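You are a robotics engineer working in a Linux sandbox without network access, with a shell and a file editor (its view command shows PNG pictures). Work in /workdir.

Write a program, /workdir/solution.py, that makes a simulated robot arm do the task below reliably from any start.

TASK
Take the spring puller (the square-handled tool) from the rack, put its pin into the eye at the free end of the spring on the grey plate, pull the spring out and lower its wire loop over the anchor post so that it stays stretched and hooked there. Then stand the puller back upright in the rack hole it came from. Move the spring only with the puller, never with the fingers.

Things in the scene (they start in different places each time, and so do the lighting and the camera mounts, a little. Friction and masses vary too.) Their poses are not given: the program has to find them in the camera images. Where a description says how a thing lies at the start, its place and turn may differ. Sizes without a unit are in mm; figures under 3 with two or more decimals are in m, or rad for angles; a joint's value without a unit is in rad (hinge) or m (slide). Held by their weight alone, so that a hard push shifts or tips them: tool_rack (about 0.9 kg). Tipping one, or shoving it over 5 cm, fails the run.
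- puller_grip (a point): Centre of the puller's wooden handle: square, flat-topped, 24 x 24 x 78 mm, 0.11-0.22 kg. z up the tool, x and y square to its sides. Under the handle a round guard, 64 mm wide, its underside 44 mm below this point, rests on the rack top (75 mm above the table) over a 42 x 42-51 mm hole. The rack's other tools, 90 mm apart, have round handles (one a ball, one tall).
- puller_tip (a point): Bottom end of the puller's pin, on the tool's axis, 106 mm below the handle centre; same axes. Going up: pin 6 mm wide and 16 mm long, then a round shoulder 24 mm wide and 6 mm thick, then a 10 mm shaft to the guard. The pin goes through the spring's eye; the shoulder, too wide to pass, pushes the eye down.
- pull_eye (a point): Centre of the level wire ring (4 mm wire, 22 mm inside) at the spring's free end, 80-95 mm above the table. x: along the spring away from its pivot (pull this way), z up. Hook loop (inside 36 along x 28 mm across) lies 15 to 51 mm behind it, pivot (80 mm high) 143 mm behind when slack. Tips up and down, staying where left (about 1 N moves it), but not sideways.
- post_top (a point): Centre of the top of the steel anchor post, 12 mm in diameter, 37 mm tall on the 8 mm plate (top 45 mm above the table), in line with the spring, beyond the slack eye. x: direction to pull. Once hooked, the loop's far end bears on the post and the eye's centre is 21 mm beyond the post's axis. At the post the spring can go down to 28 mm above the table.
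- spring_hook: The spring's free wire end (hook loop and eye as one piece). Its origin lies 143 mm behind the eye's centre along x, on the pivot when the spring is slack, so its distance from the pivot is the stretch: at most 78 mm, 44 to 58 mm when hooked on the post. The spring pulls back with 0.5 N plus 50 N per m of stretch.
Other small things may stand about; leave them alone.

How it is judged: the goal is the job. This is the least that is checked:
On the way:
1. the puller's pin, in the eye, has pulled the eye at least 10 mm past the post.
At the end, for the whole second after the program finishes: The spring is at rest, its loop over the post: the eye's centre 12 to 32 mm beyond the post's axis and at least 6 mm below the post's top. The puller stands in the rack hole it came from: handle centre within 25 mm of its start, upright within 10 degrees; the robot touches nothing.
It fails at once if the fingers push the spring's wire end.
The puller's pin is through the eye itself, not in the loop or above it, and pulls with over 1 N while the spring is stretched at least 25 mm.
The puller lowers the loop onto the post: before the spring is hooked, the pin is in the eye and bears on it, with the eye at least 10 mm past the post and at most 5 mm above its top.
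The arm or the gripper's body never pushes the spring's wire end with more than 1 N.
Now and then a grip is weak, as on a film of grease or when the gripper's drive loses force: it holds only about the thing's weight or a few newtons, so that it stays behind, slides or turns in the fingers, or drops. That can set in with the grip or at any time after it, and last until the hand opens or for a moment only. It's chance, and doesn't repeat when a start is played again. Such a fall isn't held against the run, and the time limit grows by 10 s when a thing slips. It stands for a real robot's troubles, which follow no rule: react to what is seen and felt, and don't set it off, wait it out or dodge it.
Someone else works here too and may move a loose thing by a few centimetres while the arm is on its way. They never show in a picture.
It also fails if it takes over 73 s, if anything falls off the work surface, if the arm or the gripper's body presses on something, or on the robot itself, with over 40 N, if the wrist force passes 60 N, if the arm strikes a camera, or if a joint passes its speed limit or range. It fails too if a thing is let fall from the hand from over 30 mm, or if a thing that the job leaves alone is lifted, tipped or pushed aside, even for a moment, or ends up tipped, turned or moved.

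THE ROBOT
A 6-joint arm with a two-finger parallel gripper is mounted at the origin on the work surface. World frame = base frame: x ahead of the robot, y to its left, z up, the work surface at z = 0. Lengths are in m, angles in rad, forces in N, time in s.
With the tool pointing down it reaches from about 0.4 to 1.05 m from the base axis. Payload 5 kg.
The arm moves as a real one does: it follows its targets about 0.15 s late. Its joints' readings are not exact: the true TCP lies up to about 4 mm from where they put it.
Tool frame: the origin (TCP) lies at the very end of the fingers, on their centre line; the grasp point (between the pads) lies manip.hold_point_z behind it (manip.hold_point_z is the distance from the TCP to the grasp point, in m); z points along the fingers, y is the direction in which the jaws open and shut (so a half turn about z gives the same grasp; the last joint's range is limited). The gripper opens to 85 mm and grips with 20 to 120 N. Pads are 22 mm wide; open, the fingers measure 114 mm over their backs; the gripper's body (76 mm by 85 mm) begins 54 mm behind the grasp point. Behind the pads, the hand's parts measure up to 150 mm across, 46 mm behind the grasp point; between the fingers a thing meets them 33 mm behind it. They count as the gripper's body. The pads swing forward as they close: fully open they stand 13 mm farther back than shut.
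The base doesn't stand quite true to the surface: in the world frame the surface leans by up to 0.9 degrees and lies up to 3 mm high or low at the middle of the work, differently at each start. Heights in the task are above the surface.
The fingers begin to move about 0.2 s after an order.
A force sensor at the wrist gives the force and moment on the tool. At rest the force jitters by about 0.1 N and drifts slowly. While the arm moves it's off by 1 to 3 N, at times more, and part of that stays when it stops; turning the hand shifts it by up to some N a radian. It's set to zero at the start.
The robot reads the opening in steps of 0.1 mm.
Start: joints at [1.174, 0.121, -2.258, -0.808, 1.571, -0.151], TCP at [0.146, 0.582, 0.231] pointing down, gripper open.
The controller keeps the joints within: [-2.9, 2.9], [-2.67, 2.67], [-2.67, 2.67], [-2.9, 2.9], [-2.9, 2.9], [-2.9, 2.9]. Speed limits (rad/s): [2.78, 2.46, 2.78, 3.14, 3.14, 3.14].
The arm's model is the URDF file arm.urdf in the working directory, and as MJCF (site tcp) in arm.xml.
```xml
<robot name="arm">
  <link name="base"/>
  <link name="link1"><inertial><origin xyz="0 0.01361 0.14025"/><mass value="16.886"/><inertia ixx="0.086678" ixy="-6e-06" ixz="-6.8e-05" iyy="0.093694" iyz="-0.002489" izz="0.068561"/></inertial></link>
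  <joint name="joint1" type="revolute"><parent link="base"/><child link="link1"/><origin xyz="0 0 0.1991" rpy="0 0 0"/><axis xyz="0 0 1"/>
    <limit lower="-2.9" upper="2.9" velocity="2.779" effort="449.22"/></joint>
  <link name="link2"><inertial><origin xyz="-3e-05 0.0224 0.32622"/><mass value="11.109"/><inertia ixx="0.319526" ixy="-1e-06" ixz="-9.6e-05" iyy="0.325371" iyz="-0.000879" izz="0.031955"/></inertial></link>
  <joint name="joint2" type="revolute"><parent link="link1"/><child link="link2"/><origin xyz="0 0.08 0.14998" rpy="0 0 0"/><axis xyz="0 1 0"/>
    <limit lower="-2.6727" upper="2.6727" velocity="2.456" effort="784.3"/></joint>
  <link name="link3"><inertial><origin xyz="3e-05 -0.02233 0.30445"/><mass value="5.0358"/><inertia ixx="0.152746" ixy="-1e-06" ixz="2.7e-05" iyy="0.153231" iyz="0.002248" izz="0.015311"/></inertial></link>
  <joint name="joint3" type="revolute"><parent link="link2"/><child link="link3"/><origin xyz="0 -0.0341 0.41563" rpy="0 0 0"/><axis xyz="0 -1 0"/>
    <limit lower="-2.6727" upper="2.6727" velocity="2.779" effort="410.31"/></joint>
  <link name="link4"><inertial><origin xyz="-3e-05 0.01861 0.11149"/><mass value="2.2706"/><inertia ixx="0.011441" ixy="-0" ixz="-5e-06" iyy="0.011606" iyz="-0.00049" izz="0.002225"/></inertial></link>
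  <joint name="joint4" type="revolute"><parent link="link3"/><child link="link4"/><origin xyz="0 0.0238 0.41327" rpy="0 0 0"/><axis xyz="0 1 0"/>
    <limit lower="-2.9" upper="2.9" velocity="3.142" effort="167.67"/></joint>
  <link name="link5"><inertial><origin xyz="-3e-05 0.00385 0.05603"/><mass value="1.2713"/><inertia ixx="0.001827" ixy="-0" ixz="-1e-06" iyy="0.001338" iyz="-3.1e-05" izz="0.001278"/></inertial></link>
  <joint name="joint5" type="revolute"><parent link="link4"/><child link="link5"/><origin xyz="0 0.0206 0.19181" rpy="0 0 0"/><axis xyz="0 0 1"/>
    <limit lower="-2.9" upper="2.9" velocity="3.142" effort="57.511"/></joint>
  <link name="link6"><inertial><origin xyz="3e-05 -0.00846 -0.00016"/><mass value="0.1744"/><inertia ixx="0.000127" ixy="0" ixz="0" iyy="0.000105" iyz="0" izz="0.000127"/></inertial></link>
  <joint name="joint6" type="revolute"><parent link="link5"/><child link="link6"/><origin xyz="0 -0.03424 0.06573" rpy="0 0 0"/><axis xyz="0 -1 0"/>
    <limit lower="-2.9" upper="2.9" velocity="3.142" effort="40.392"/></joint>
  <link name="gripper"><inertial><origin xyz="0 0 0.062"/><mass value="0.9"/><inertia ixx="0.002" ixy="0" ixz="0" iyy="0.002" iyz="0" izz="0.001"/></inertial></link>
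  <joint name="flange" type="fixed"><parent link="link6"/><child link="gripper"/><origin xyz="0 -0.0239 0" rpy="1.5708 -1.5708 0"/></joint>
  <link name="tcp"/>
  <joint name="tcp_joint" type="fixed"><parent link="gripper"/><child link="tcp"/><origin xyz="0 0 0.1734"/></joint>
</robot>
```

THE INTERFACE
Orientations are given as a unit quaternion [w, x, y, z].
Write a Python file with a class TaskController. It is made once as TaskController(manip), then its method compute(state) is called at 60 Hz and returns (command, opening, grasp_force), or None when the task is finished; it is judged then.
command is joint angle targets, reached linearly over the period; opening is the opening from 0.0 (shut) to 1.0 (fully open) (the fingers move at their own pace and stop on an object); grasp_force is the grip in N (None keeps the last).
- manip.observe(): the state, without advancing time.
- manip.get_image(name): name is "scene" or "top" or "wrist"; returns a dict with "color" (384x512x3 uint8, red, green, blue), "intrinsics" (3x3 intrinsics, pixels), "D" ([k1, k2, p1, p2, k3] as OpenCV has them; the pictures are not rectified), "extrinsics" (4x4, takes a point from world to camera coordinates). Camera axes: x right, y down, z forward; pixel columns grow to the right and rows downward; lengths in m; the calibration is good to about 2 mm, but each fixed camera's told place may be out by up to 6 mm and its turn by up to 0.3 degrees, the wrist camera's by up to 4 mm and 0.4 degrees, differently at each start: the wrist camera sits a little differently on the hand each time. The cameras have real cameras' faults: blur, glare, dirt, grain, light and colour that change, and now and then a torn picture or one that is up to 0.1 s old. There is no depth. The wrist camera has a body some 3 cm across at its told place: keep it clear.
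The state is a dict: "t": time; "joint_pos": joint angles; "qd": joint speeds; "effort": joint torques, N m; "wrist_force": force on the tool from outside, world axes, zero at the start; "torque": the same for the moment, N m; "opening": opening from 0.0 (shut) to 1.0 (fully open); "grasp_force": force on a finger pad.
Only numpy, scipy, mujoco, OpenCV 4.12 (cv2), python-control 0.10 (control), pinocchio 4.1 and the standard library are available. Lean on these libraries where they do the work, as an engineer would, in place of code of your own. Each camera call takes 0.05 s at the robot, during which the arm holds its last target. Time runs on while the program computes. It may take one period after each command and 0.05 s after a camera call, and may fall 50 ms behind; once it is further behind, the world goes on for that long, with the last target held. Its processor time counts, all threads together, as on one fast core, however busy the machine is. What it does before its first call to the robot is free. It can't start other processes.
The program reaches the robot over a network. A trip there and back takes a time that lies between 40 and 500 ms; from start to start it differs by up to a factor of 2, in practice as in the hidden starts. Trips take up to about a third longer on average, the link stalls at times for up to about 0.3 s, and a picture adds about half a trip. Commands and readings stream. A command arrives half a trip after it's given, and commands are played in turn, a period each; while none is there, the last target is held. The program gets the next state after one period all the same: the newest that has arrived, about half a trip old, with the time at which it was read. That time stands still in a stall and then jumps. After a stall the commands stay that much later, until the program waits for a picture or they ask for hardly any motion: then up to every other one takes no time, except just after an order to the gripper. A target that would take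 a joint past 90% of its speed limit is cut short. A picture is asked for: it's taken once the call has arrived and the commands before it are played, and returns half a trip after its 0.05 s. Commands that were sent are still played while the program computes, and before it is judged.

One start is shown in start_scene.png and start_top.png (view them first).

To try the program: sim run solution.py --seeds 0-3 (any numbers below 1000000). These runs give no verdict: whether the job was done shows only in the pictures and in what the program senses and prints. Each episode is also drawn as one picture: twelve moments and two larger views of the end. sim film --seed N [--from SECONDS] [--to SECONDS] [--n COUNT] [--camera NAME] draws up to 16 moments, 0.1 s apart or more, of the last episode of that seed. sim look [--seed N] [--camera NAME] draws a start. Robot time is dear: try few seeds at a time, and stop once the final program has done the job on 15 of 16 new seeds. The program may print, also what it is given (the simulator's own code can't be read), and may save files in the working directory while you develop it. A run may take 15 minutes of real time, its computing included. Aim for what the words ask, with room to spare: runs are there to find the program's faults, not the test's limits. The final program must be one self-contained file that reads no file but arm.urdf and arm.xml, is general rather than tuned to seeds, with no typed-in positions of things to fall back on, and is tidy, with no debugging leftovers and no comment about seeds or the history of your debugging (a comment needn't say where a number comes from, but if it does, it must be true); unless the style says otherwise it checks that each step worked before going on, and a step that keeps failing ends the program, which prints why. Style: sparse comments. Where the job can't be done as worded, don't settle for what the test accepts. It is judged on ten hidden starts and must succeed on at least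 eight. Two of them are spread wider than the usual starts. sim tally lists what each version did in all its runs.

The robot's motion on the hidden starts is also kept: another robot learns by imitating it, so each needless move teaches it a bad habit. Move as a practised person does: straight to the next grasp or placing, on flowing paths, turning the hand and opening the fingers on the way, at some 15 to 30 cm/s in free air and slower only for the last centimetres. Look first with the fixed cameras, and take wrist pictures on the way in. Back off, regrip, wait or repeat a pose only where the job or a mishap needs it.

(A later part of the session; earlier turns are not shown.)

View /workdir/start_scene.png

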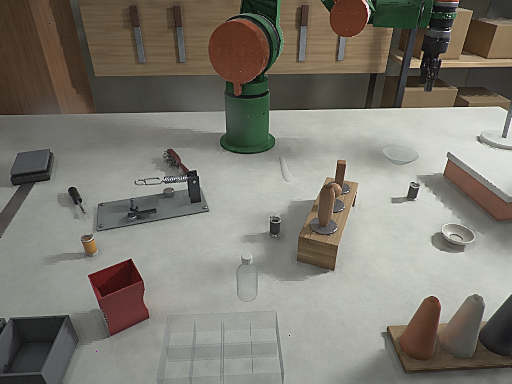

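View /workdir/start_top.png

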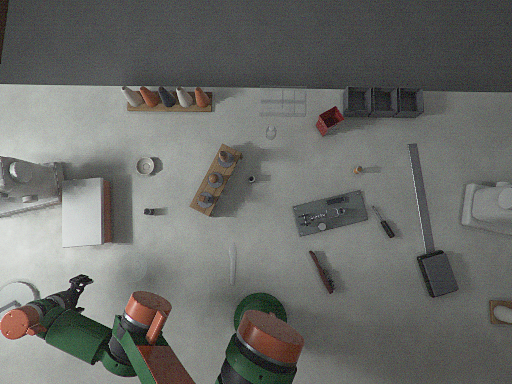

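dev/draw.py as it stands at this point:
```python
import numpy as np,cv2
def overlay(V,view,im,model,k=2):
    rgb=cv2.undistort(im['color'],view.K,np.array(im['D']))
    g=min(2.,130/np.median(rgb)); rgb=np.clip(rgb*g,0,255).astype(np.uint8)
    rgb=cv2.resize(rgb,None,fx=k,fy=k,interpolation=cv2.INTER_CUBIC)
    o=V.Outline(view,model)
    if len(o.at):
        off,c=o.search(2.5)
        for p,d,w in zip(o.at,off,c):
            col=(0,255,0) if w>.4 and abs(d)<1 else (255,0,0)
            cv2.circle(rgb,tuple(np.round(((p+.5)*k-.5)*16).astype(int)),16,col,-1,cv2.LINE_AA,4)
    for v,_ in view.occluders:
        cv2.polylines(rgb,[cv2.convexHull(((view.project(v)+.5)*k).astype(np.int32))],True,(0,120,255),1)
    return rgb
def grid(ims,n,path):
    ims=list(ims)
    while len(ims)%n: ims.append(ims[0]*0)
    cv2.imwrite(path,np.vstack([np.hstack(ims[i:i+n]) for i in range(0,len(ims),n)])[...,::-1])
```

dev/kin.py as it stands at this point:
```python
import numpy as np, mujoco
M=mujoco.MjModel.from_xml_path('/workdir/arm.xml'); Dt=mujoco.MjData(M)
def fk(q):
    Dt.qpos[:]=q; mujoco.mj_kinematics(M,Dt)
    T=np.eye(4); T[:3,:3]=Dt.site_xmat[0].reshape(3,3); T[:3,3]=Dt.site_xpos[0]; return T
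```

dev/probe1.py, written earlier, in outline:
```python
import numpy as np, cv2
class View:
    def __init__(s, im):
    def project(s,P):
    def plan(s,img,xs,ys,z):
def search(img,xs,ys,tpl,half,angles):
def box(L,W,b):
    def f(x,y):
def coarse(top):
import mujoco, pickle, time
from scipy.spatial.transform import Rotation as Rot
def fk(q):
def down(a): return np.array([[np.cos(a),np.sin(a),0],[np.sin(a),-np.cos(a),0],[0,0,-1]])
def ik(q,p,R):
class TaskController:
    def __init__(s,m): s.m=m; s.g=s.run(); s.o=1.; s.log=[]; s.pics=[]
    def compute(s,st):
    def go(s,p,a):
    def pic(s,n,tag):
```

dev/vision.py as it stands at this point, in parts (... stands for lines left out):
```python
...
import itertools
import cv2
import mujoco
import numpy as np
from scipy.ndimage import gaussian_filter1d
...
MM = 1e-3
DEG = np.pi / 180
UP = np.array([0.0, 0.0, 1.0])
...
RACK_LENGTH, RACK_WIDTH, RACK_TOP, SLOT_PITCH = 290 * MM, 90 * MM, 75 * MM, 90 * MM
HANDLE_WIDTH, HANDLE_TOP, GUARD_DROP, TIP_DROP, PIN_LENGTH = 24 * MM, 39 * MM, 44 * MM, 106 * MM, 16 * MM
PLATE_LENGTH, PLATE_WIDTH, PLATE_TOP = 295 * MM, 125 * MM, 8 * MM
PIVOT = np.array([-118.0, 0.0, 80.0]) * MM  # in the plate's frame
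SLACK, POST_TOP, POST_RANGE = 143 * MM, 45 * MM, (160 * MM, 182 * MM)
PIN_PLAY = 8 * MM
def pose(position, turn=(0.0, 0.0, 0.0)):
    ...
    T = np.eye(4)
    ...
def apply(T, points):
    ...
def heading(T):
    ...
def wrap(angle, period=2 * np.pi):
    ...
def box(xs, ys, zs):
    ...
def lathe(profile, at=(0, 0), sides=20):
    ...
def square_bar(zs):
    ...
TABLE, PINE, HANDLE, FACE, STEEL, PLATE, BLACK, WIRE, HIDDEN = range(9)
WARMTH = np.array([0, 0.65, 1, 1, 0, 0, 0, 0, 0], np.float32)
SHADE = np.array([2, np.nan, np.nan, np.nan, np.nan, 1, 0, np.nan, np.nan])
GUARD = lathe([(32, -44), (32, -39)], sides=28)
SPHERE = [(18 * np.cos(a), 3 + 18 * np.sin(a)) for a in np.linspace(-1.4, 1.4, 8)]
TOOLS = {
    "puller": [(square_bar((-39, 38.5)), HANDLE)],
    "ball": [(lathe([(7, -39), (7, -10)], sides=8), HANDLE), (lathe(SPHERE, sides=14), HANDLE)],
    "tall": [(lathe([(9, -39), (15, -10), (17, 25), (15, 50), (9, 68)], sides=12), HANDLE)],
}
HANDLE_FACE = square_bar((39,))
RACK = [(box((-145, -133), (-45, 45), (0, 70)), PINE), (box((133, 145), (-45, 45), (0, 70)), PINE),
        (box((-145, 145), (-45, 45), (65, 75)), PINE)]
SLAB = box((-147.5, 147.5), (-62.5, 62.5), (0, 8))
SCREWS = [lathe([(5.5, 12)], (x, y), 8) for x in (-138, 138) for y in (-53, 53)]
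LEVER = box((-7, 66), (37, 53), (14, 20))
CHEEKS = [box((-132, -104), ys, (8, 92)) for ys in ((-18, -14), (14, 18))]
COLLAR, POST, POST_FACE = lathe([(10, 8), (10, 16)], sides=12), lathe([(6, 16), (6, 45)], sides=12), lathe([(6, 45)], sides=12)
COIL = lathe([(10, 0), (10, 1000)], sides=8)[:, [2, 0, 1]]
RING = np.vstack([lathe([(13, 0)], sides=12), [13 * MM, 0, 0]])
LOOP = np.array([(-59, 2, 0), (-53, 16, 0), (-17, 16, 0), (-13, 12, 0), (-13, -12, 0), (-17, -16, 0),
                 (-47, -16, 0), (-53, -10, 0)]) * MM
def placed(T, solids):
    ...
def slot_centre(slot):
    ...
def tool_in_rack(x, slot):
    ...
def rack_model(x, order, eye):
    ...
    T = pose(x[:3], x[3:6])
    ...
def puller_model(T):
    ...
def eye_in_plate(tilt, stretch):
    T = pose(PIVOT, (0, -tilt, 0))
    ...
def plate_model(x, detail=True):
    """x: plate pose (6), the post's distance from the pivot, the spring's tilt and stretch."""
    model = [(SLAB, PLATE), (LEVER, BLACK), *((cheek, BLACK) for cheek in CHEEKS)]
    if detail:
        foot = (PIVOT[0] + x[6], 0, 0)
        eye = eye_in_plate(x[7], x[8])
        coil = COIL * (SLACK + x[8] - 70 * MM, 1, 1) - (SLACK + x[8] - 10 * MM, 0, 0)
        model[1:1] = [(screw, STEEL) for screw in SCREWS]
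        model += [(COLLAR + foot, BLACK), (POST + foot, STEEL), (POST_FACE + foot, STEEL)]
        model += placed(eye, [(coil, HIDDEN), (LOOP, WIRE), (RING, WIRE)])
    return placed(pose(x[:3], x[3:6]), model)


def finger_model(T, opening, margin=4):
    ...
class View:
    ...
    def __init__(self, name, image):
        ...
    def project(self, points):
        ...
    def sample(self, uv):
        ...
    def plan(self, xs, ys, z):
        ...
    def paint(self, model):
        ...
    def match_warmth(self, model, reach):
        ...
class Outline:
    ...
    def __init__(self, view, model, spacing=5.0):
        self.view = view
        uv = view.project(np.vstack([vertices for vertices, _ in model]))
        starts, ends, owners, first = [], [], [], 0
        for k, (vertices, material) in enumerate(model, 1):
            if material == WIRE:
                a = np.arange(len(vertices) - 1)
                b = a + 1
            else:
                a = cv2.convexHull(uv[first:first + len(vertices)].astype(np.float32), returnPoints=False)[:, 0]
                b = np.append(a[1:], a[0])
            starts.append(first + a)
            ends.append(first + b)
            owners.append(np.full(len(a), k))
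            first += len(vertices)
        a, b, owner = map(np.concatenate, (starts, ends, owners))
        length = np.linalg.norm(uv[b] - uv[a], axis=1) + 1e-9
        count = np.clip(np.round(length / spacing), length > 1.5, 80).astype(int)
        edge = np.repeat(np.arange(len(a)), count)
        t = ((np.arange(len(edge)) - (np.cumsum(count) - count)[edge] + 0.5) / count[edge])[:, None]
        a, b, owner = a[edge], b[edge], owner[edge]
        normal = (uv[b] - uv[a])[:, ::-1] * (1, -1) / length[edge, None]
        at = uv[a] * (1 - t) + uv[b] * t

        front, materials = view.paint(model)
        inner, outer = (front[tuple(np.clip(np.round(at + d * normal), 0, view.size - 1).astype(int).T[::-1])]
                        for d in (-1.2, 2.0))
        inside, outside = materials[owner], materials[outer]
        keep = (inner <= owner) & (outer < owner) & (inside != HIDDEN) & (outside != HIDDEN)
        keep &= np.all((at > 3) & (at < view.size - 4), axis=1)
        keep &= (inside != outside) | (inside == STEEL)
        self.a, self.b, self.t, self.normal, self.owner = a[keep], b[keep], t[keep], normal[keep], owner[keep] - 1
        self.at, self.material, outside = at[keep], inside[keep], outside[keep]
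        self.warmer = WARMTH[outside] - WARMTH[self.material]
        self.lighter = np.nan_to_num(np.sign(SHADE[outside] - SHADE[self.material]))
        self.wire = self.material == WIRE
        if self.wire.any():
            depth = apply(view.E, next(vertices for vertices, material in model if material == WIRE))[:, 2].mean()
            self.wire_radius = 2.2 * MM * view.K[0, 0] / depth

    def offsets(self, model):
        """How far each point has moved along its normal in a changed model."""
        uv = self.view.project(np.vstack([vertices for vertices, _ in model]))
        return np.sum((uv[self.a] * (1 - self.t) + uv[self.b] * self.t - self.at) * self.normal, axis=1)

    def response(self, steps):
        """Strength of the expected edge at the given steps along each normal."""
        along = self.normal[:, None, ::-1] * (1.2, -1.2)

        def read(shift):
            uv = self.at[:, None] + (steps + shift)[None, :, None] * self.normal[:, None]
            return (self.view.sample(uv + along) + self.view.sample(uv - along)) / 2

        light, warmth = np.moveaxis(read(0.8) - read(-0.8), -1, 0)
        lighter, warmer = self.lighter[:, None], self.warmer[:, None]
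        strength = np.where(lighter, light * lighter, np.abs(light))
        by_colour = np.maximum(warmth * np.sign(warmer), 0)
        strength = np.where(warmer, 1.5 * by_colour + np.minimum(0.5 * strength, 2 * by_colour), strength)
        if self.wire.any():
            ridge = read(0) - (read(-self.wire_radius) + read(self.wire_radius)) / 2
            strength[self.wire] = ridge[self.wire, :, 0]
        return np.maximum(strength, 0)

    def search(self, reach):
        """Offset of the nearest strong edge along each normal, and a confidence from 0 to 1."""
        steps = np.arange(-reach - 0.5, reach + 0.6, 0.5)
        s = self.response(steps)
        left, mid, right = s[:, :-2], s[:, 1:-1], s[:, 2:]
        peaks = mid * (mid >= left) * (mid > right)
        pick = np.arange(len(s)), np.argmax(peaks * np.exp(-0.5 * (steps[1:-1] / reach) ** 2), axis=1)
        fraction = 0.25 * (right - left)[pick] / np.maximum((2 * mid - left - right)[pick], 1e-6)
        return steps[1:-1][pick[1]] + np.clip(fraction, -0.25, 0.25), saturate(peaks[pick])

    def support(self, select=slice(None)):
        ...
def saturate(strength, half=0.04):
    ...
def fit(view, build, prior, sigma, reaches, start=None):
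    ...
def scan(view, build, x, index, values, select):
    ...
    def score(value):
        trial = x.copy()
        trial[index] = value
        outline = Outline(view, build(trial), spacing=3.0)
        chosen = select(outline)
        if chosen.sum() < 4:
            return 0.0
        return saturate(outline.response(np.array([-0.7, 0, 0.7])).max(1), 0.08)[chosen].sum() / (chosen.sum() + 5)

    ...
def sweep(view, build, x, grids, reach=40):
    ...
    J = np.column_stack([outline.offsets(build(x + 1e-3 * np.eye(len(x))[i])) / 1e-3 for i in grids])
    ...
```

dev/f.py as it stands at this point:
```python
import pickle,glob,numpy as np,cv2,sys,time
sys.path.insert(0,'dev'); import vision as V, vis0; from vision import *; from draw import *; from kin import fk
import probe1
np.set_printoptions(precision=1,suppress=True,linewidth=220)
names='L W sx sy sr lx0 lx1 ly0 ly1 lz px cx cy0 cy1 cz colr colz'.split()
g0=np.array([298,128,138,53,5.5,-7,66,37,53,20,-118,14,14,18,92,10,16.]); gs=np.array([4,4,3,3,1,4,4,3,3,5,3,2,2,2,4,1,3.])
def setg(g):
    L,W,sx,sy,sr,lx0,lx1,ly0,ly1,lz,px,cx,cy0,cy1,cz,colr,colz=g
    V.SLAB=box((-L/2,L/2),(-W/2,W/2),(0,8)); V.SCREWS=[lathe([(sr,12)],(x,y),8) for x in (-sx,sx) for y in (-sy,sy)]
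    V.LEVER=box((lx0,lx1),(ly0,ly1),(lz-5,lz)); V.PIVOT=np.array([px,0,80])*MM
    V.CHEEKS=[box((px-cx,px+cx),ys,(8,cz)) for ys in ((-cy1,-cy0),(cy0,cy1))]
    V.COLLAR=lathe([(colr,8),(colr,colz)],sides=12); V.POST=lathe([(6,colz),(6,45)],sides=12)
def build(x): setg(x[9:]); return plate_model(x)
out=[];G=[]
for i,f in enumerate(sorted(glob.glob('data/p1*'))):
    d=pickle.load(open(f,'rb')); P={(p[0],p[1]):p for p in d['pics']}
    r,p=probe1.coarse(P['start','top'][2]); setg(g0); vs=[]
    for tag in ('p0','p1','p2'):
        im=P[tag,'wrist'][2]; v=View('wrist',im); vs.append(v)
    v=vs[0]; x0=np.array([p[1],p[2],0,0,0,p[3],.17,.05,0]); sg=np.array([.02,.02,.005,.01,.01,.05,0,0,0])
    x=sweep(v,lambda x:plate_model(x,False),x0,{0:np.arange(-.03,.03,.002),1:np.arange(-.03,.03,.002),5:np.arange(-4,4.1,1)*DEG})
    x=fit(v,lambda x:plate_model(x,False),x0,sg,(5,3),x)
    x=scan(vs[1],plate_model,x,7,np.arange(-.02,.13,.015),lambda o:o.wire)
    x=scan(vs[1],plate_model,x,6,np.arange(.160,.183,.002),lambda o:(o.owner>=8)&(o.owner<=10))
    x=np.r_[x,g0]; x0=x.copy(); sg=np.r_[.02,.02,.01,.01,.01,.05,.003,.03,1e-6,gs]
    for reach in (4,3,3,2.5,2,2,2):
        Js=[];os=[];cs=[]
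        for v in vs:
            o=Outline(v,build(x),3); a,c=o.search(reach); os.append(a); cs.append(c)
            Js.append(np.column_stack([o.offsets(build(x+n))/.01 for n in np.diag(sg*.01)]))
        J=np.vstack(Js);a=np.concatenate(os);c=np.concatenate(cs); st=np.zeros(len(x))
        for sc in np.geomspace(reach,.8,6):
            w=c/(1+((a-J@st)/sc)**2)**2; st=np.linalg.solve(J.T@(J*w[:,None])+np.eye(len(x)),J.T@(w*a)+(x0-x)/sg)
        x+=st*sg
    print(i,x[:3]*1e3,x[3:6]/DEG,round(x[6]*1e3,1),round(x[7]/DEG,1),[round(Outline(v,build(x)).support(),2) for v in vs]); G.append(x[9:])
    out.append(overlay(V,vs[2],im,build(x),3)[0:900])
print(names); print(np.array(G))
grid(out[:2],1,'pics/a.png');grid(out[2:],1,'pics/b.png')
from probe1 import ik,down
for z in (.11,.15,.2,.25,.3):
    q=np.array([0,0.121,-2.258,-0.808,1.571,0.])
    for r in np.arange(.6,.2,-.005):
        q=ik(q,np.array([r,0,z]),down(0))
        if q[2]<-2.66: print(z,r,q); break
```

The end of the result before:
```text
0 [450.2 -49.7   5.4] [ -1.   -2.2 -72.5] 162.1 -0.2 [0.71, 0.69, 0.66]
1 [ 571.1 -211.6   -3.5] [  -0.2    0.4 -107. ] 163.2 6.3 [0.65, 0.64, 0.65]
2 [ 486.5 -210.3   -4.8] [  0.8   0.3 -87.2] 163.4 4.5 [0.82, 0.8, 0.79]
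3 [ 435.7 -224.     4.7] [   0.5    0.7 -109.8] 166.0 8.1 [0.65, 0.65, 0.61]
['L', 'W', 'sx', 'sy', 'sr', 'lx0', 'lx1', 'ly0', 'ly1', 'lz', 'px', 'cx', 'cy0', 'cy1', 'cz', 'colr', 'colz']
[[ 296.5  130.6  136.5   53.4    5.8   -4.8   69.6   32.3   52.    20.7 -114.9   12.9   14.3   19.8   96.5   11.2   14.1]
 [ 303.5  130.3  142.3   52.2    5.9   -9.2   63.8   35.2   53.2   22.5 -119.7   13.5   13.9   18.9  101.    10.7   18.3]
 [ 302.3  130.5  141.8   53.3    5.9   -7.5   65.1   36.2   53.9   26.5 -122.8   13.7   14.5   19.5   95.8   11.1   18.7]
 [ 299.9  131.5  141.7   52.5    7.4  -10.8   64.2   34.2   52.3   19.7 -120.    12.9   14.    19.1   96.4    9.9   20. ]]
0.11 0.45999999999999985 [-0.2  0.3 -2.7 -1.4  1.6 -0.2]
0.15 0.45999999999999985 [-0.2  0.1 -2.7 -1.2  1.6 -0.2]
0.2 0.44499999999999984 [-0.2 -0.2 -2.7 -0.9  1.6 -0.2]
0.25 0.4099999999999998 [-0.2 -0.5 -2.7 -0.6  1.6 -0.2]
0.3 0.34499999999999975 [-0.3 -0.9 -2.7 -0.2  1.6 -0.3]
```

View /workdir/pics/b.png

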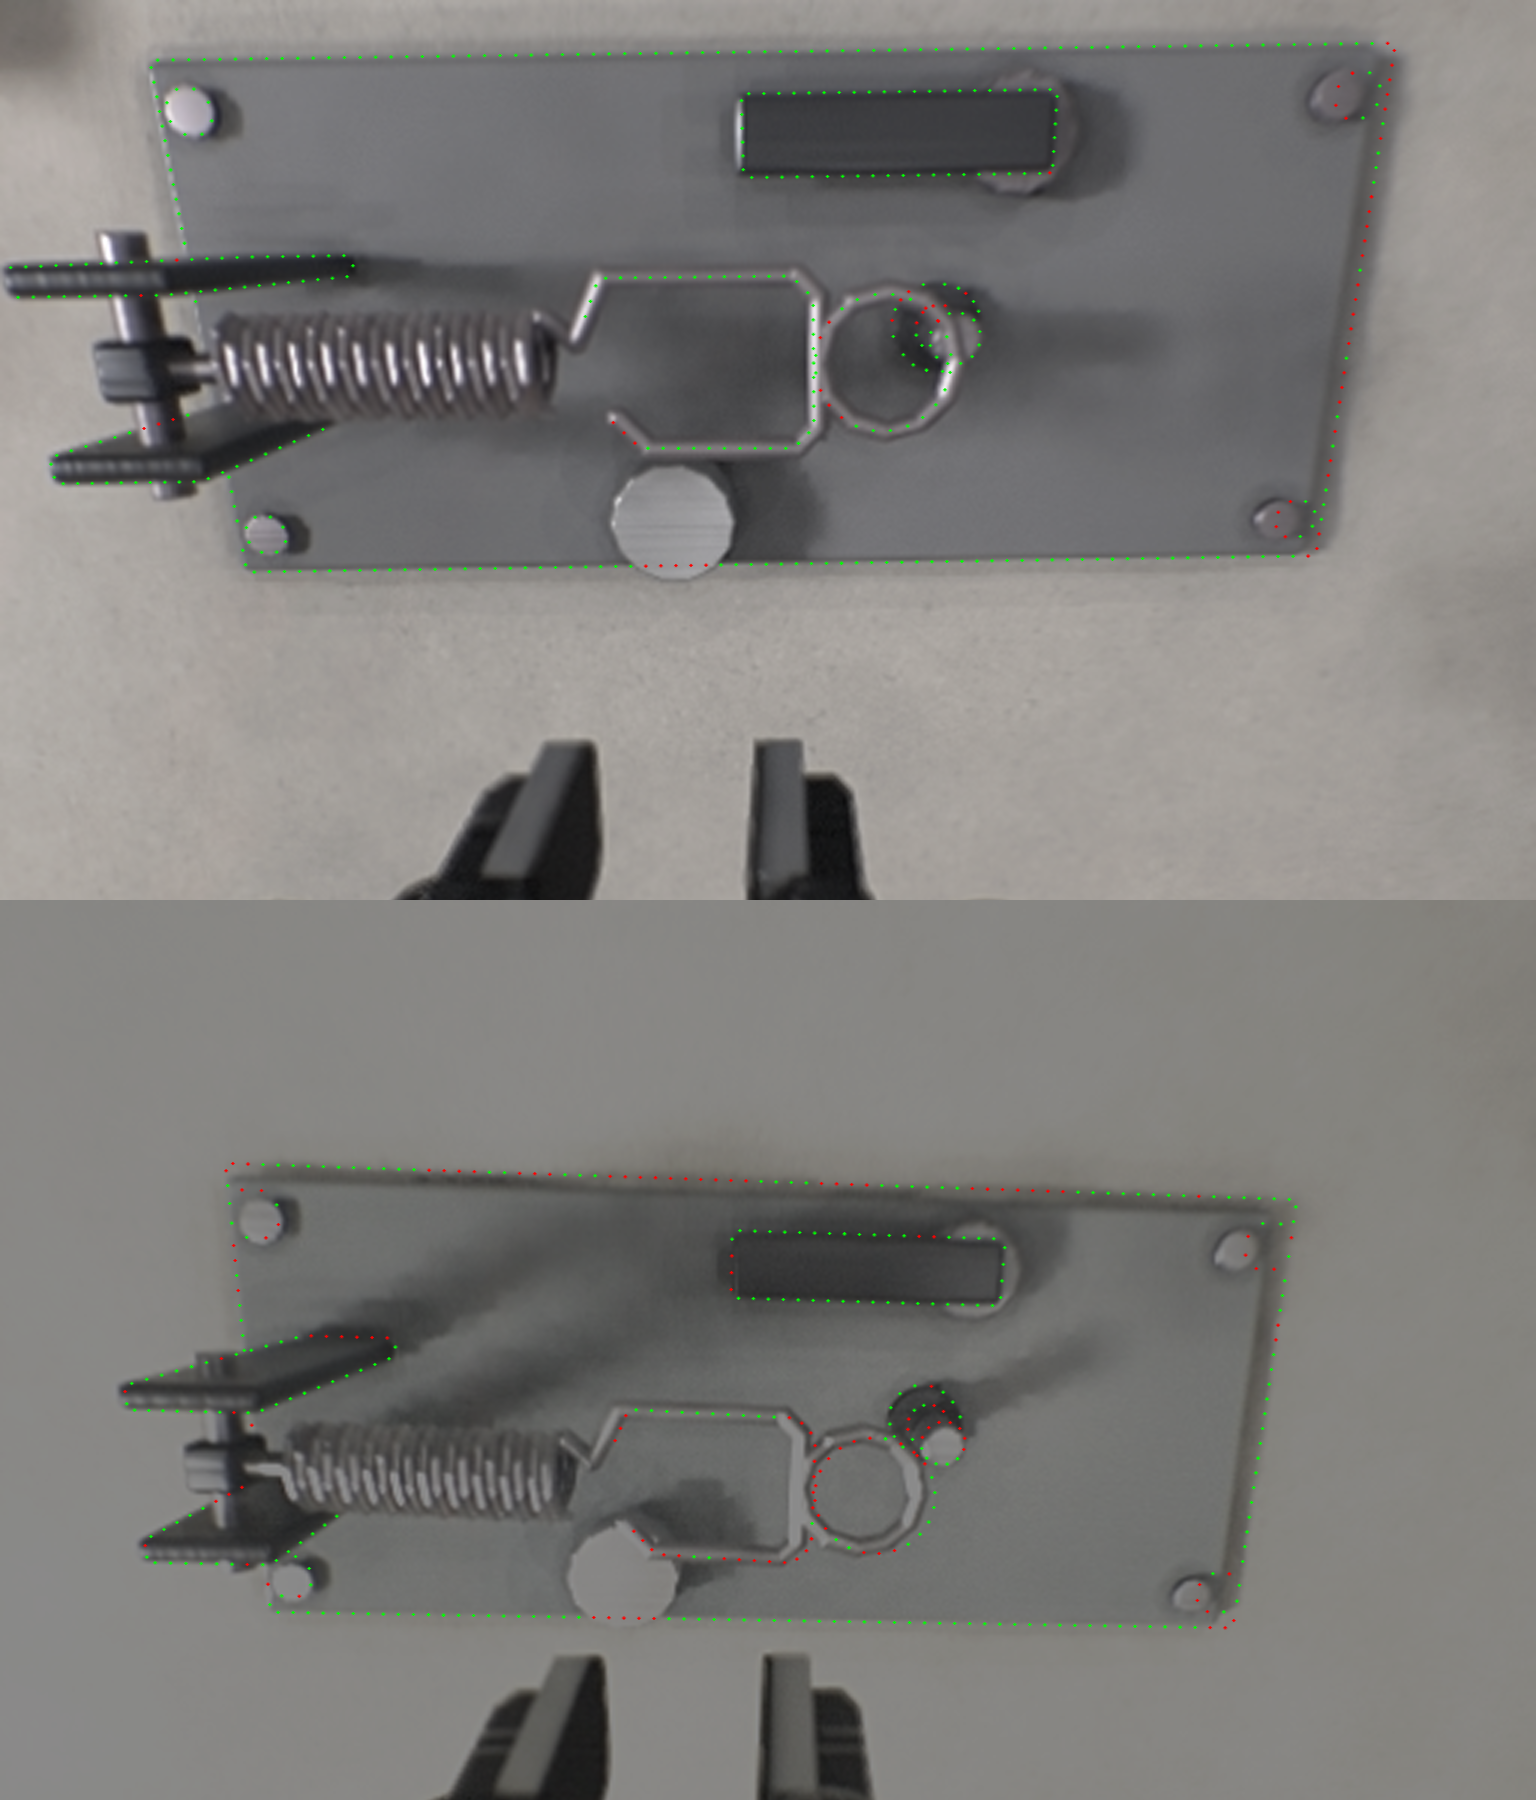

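```bash
cd /workdir; python - <<'E'
s=open('dev/vision.py').read()
s=s.replace('''    """x: plate pose (6), the post's distance from the pivot, the spring's tilt and stretch."""
    model = [(SLAB, PLATE),''','''    """x: plate pose (6), the post's distance from the pivot, the spring's tilt and stretch,
    and how far shadow seems to shift each of the plate's sides (4)."""
    slab = SLAB + box(x[9:11], x[11:13], (0, 0)) / MM
    model = [(slab, PLATE),''')
s=s.replace('''            ridge = read(0) - (read(-self.wire_radius) + read(self.wire_radius)) / 2
            strength[self.wire] = ridge[self.wire, :, 0]
''','''            left, *wire, right = (read(k * self.wire_radius)[self.wire, :, 0] for k in (-1.5, -0.6, 0, 0.6, 1.5))
            contrast = np.mean(np.abs(np.array(wire) - (left + right) / 2), axis=0)
            strength[self.wire] = contrast + 0.5 * np.maximum(wire[1] - (wire[0] + wire[2]) / 2, 0) - 0.3 * np.abs(left - right)
''').replace("2.2 * MM * view","2 * MM * view").replace("lathe([(5.5, 12)], (x, y), 8)","lathe([(6, 12)], (x, y), 10)")
open('dev/vision.py','w').write(s)
E
cat > dev/f.py <<'E'
import pickle,glob,numpy as np,cv2,sys,time
sys.path.insert(0,'dev'); import vision as V, vis0; from vision import *; from draw import *; from kin import fk
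import probe1
np.set_printoptions(precision=1,suppress=True,linewidth=220)
names='L W sx sy sr lx0 lx1 ly0 ly1 lz px cx cy0 cy1 cz colr colz'.split()
g0=np.array([296,130,138,53,6,-7,66,35,53,22,-118,13.5,14,19,96,11,18.]); gs=np.array([4,4,2,2,1,4,4,3,3,5,3,2,2,2,4,1,3.])
def setg(g):
    L,W,sx,sy,sr,lx0,lx1,ly0,ly1,lz,px,cx,cy0,cy1,cz,colr,colz=g
    V.SLAB=box((-L/2,L/2),(-W/2,W/2),(0,8)); V.SCREWS=[lathe([(sr,12)],(x,y),10) for x in (-sx,sx) for y in (-sy,sy)]
    V.LEVER=box((lx0,lx1),(ly0,ly1),(lz-5,lz)); V.PIVOT=np.array([px,0,80])*MM
    V.CHEEKS=[box((px-cx,px+cx),ys,(8,cz)) for ys in ((-cy1,-cy0),(cy0,cy1))]
    V.COLLAR=lathe([(colr,8),(colr,colz)],sides=12); V.POST=lathe([(6,colz),(6,45)],sides=12)
def build(x): setg(x[13:]); return plate_model(x)
out=[];G=[]
for i,f in enumerate(sorted(glob.glob('data/p1*'))):
    d=pickle.load(open(f,'rb')); P={(p[0],p[1]):p for p in d['pics']}
    r,p=probe1.coarse(P['start','top'][2]); setg(g0); vs=[]
    for tag in ('p0','p1','p2'):
        im=P[tag,'wrist'][2]; v=View('wrist',im); vs.append(v)
    v=vs[0]; x0=np.array([p[1],p[2],0,0,0,p[3],.17,.05,0,0,0,0,0]); sg=np.array([.02,.02,.005,.01,.01,.05,0,0,0,.002,.002,.002,.002])
    x=sweep(v,lambda x:plate_model(x,False),x0,{0:np.arange(-.03,.03,.002),1:np.arange(-.03,.03,.002),5:np.arange(-4,4.1,1)*DEG})
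    x=fit(v,lambda x:plate_model(x,False),x0,sg,(5,3),x)
    x=scan(vs[1],plate_model,x,7,np.arange(-.02,.13,.015),lambda o:o.wire)
    x=scan(vs[1],plate_model,x,6,np.arange(.156,.183,.002),lambda o:(o.owner>=8)&(o.owner<=10))
    x=np.r_[x,g0]; x0=x.copy(); x0[9:13]=0; sg=np.r_[.02,.02,.01,.01,.01,.05,.003,.03,1e-6,[.002]*4,gs]
    for reach in (4,3,3,2.5,2,2,2):
        Js=[];os=[];cs=[]
        for v in vs:
            o=Outline(v,build(x),3); a,c=o.search(reach); os.append(a); cs.append(c)
            Js.append(np.column_stack([o.offsets(build(x+n))/.01 for n in np.diag(sg*.01)]))
        J=np.vstack(Js);a=np.concatenate(os);c=np.concatenate(cs); st=np.zeros(len(x))
        for sc in np.geomspace(reach,.8,6):
            w=c/(1+((a-J@st)/sc)**2)**2; st=np.linalg.solve(J.T@(J*w[:,None])+np.eye(len(x)),J.T@(w*a)+(x0-x)/sg)
        x+=st*sg
    print(i,x[:3]*1e3,x[3:6]/DEG,round(x[6]*1e3,1),round(x[7]/DEG,1),x[9:13]*1e3,[round(Outline(v,build(x)).support(),2) for v in vs]); G.append(x[13:])
    out.append(overlay(V,vs[2],im,build(x),3)[0:900])
print(names); print(np.array(G))
grid(out[:2],1,'pics/a.png');grid(out[2:],1,'pics/b.png')
E
python dev/f.py
```

View /workdir/pics/b.png

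```text
0 [451.4 -51.1   1.7] [ -0.6  -0.4 -72.4] 164.1 2.0 [-0.6  0.2 -3.9 -2.1] [0.7, 0.73, 0.71]
1 [ 571.3 -209.5   -3.9] [  -0.2    0.4 -107. ] 165.1 4.2 [0.8 3.4 0.3 0.4] [0.71, 0.71, 0.69]
2 [ 486.2 -207.5   -5. ] [  0.8   0.4 -87.2] 163.7 4.1 [0.9 2.3 0.1 0.3] [0.84, 0.81, 0.78]
3 [ 434.3 -224.9    2.5] [   0.2    0.8 -109.8] 166.9 7.3 [1.3 1.5 0.4 1.2] [0.67, 0.65, 0.62]
['L', 'W', 'sx', 'sy', 'sr', 'lx0', 'lx1', 'ly0', 'ly1', 'lz', 'px', 'cx', 'cy0', 'cy1', 'cz', 'colr', 'colz']
[[ 297.6  133.6  140.5   53.     7.7   -6.9   67.6   31.5   51.3   24.5 -118.7   13.3   14.3   19.7   97.    10.9   18.1]
 [ 301.2  130.3  140.5   52.7    5.9   -7.1   65.8   35.5   53.6   23.4 -119.6   13.4   14.1   19.2   98.6   10.8   19.4]
 [ 298.7  130.4  139.3   53.4    5.7   -4.8   67.7   36.4   54.1   27.  -120.3   13.7   14.5   19.5   95.7   11.2   18.6]
 [ 296.5  131.5  140.1   52.2    8.   -12.2   63.    35.1   53.2   21.2 -121.8   11.5   13.9   19.9   94.5   10.3   19.6]]
```

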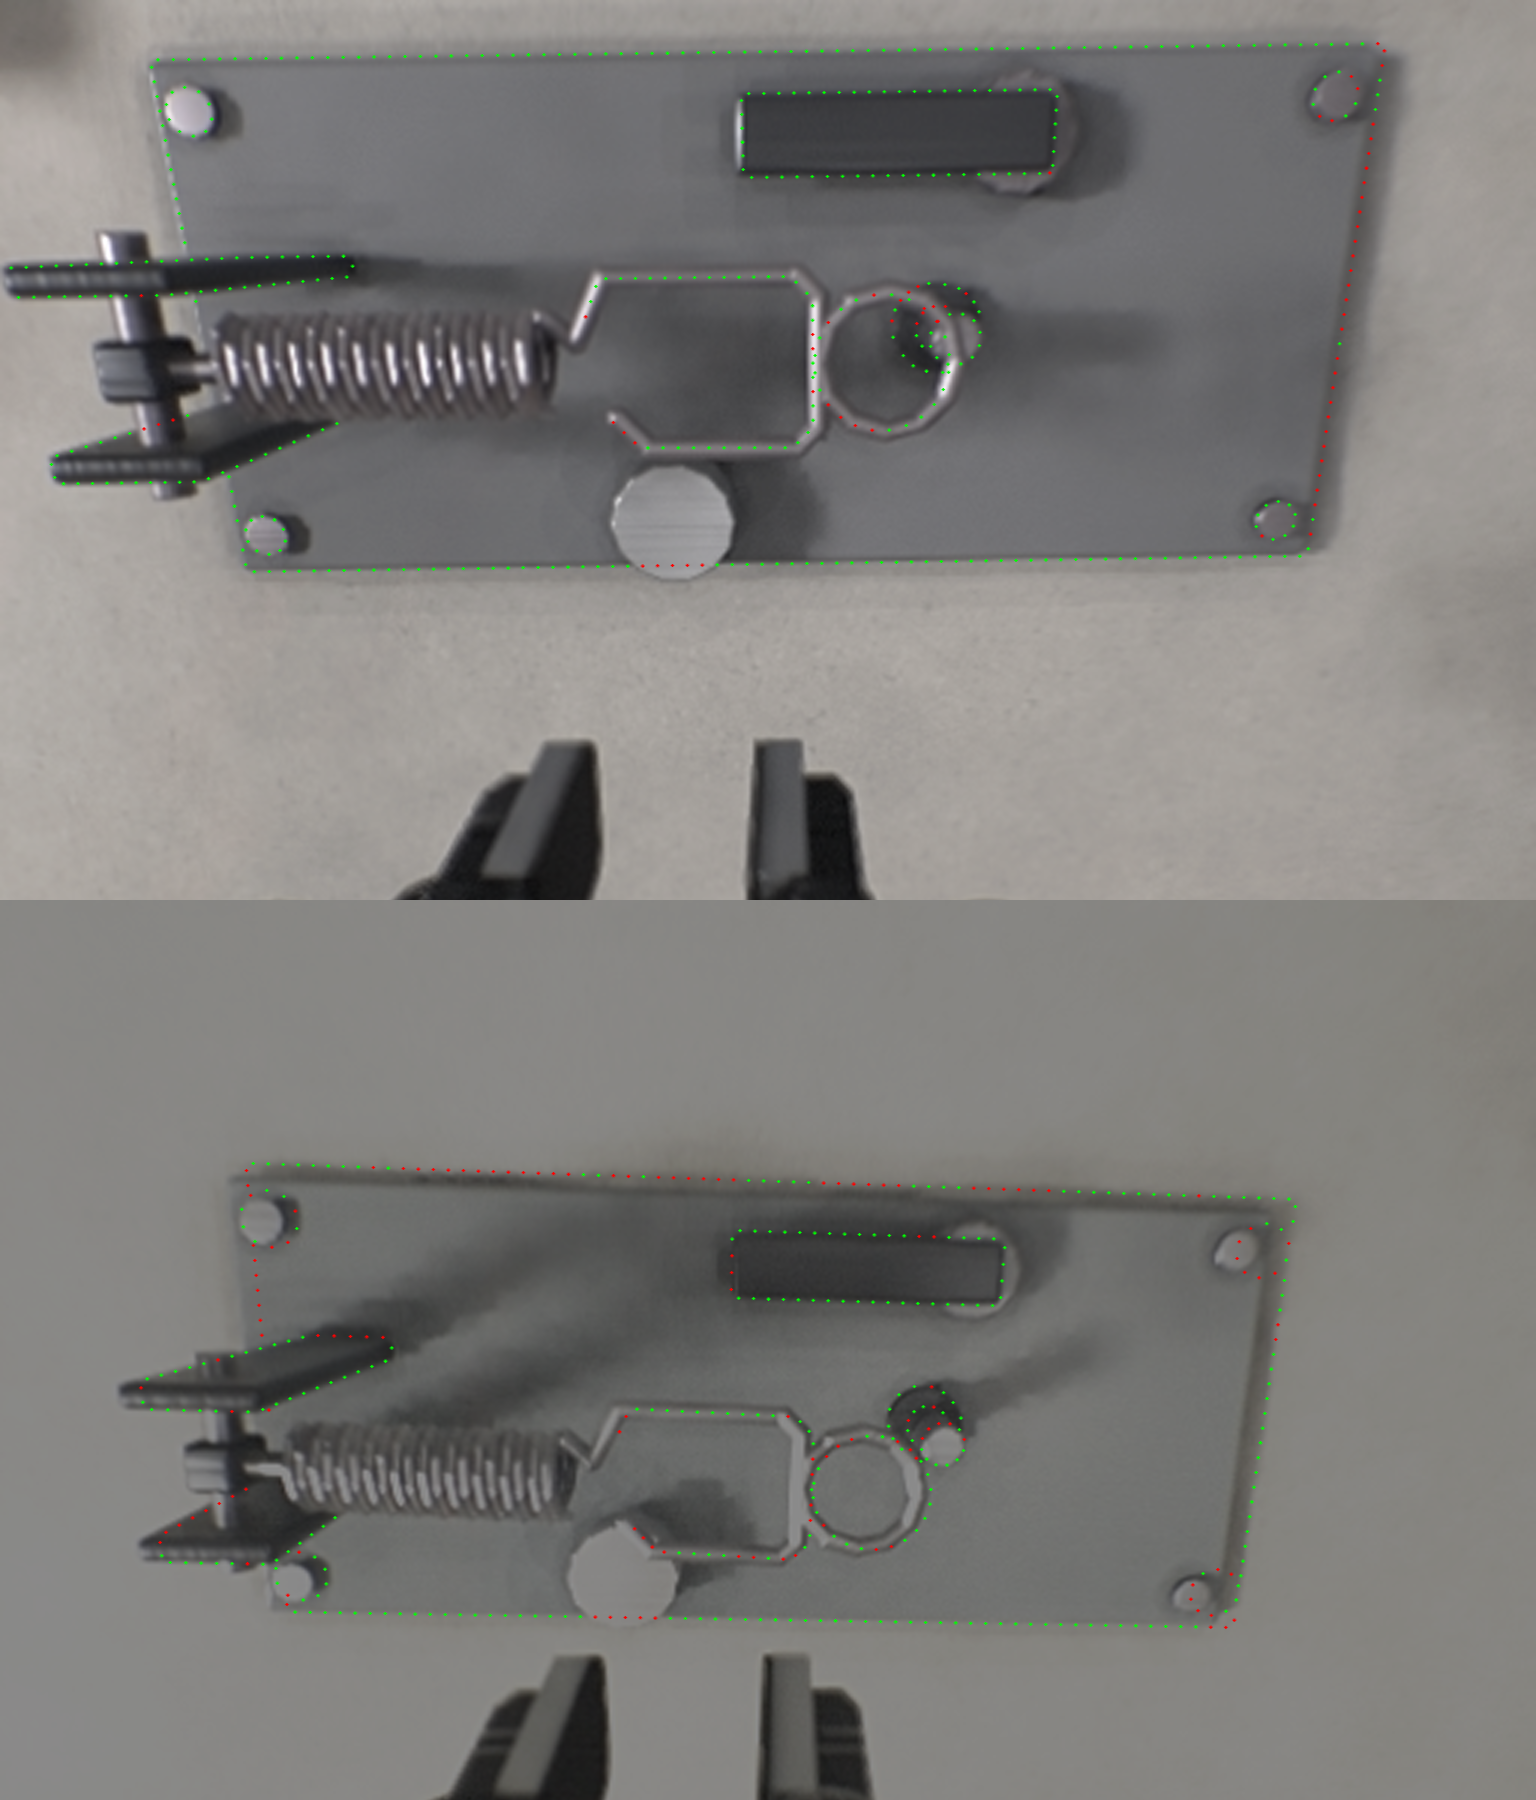

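```bash
cd /workdir; python - <<'E'
s=open('dev/vision.py').read()
a=s.index('    def offsets(self, model):'); b=s.index('        light, warmth = np.moveaxis')
s=s[:a]+'''    def shifts(self, model):
        """How far each point has moved in the picture in a changed model."""
        uv = self.view.project(np.vstack([vertices for vertices, _ in model]))
        return uv[self.a] * (1 - self.t) + uv[self.b] * self.t - self.at

    def offsets(self, model):
        return np.sum(self.shifts(model) * self.normal, axis=1)

    def response(self, shifts):
        """Strength of the expected edge at each point, for each of its shifts (points x shifts x 2)."""
        uv, normal = (self.at[:, None] + shifts).astype(np.float32), self.normal[:, None].astype(np.float32)
        along = normal[..., ::-1] * np.float32((1, -1))

        def read(step, rows=slice(None)):
            centre = uv[rows] + float(step) * normal[rows]
            return (self.view.sample(centre + along[rows]) + self.view.sample(centre - along[rows])) / 2

'''+s[b:]
s=s.replace("read(k * self.wire_radius)[self.wire, :, 0]","read(k * self.wire_radius, self.wire)[..., 0]")
s=s.replace("s = self.response(steps)","s = self.response(steps[:, None] * self.normal[:, None])")
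s=s.replace("outline.response(np.array([-0.7, 0, 0.7]))","outline.response(np.array([[-0.7], [0], [0.7]]) * outline.normal[:, None])")
s=s[:s.index('def sweep')]+'''def sweep(view, build, x, grids, spacing):
    """Try all combinations of the offsets in grids, by parameter index, and keep the best."""
    x = np.array(x, float)
    outline = Outline(view, build(x), spacing)
    if len(outline.at) < 10:
        return x
    J = np.stack([outline.shifts(build(x + 1e-3 * np.eye(len(x))[i])) / 1e-3 for i in grids], axis=1)
    trials = np.array(list(itertools.product(*grids.values())))
    x[list(grids)] += trials[np.argmax(saturate(outline.response(trials @ J), 0.08).sum(0))]
    return x


def span(reach, step):
    return np.arange(-reach, reach + step / 2, step)
'''
open('dev/vision.py','w').write(s)
s=open('dev/f.py').read()
s=s.replace("[296,130,138,53,6,-7,66,35,53,22,-118,13.5,14,19,96,11,18.]); gs=np.array([4,4,2,2,1,","[300,130,138,53,6,-6,66,36,54,24,-120,13.5,14.3,19.5,96,11,18.]); gs=np.array([2,2,.1,.1,.5,")
s=s.replace("{0:np.arange(-.03,.03,.002),1:np.arange(-.03,.03,.002),5:np.arange(-4,4.1,1)*DEG})","{0:span(.025,.0025),1:span(.025,.0025),5:span(3*DEG,1.5*DEG)},10)")
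s=s.replace("    x=np.r_[x,g0]","""    x=sweep(vs[1],lambda x:plate_model(x)[1:],x,{0:span(.006,.001),1:span(.006,.001),2:span(.006,.003)},5)
    x[9:13]=0
    x=scan(vs[1],plate_model,x,6,np.arange(.156,.183,.002),lambda o:(o.owner>=8)&(o.owner<=10))
    x=np.r_[x,g0]""")
open('dev/f.py','w').write(s)
E
python dev/f.py
```

View /workdir/pics/b.png

```text
0 [451.2 -51.1   1.3] [ -0.7  -0.2 -72.4] 164.4 2.2 [ 0.4 -0.5 -4.7 -1.1] [0.73, 0.76, 0.74]
1 [ 571.8 -207.1   -3.4] [   0.     0.  -106.9] 167.6 3.0 [2.3 2.2 0.6 0.9] [0.77, 0.75, 0.71]
2 [ 486.4 -207.5   -2.8] [  0.9   0.3 -87.2] 163.4 3.2 [2.6 3.1 0.3 0.1] [0.82, 0.81, 0.79]
3 [ 435.  -219.8    1.4] [  -0.     0.5 -109.7] 170.2 6.0 [2.7 4.5 0.8 2.5] [0.75, 0.75, 0.7]
['L', 'W', 'sx', 'sy', 'sr', 'lx0', 'lx1', 'ly0', 'ly1', 'lz', 'px', 'cx', 'cy0', 'cy1', 'cz', 'colr', 'colz']
[[ 299.6  131.8  138.    53.     5.6   -6.9   67.6   31.7   51.4   25.4 -119.    13.3   14.4   19.6   96.9   11.    17.9]
 [ 299.9  130.1  138.    53.     5.8   -4.5   68.1   35.8   53.9   23.5 -119.5   13.7   14.4   19.7   93.9   10.9   18.5]
 [ 300.2  129.9  138.1   53.     5.7   -4.8   67.7   36.2   53.9   25.2 -120.2   13.7   14.5   19.5   93.5   11.1   17.8]
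 [ 300.9  130.9  138.    53.     5.6   -7.    67.8   36.1   54.2   23.9 -119.7   13.7   14.6   19.5   94.3   11.    16.9]]
```

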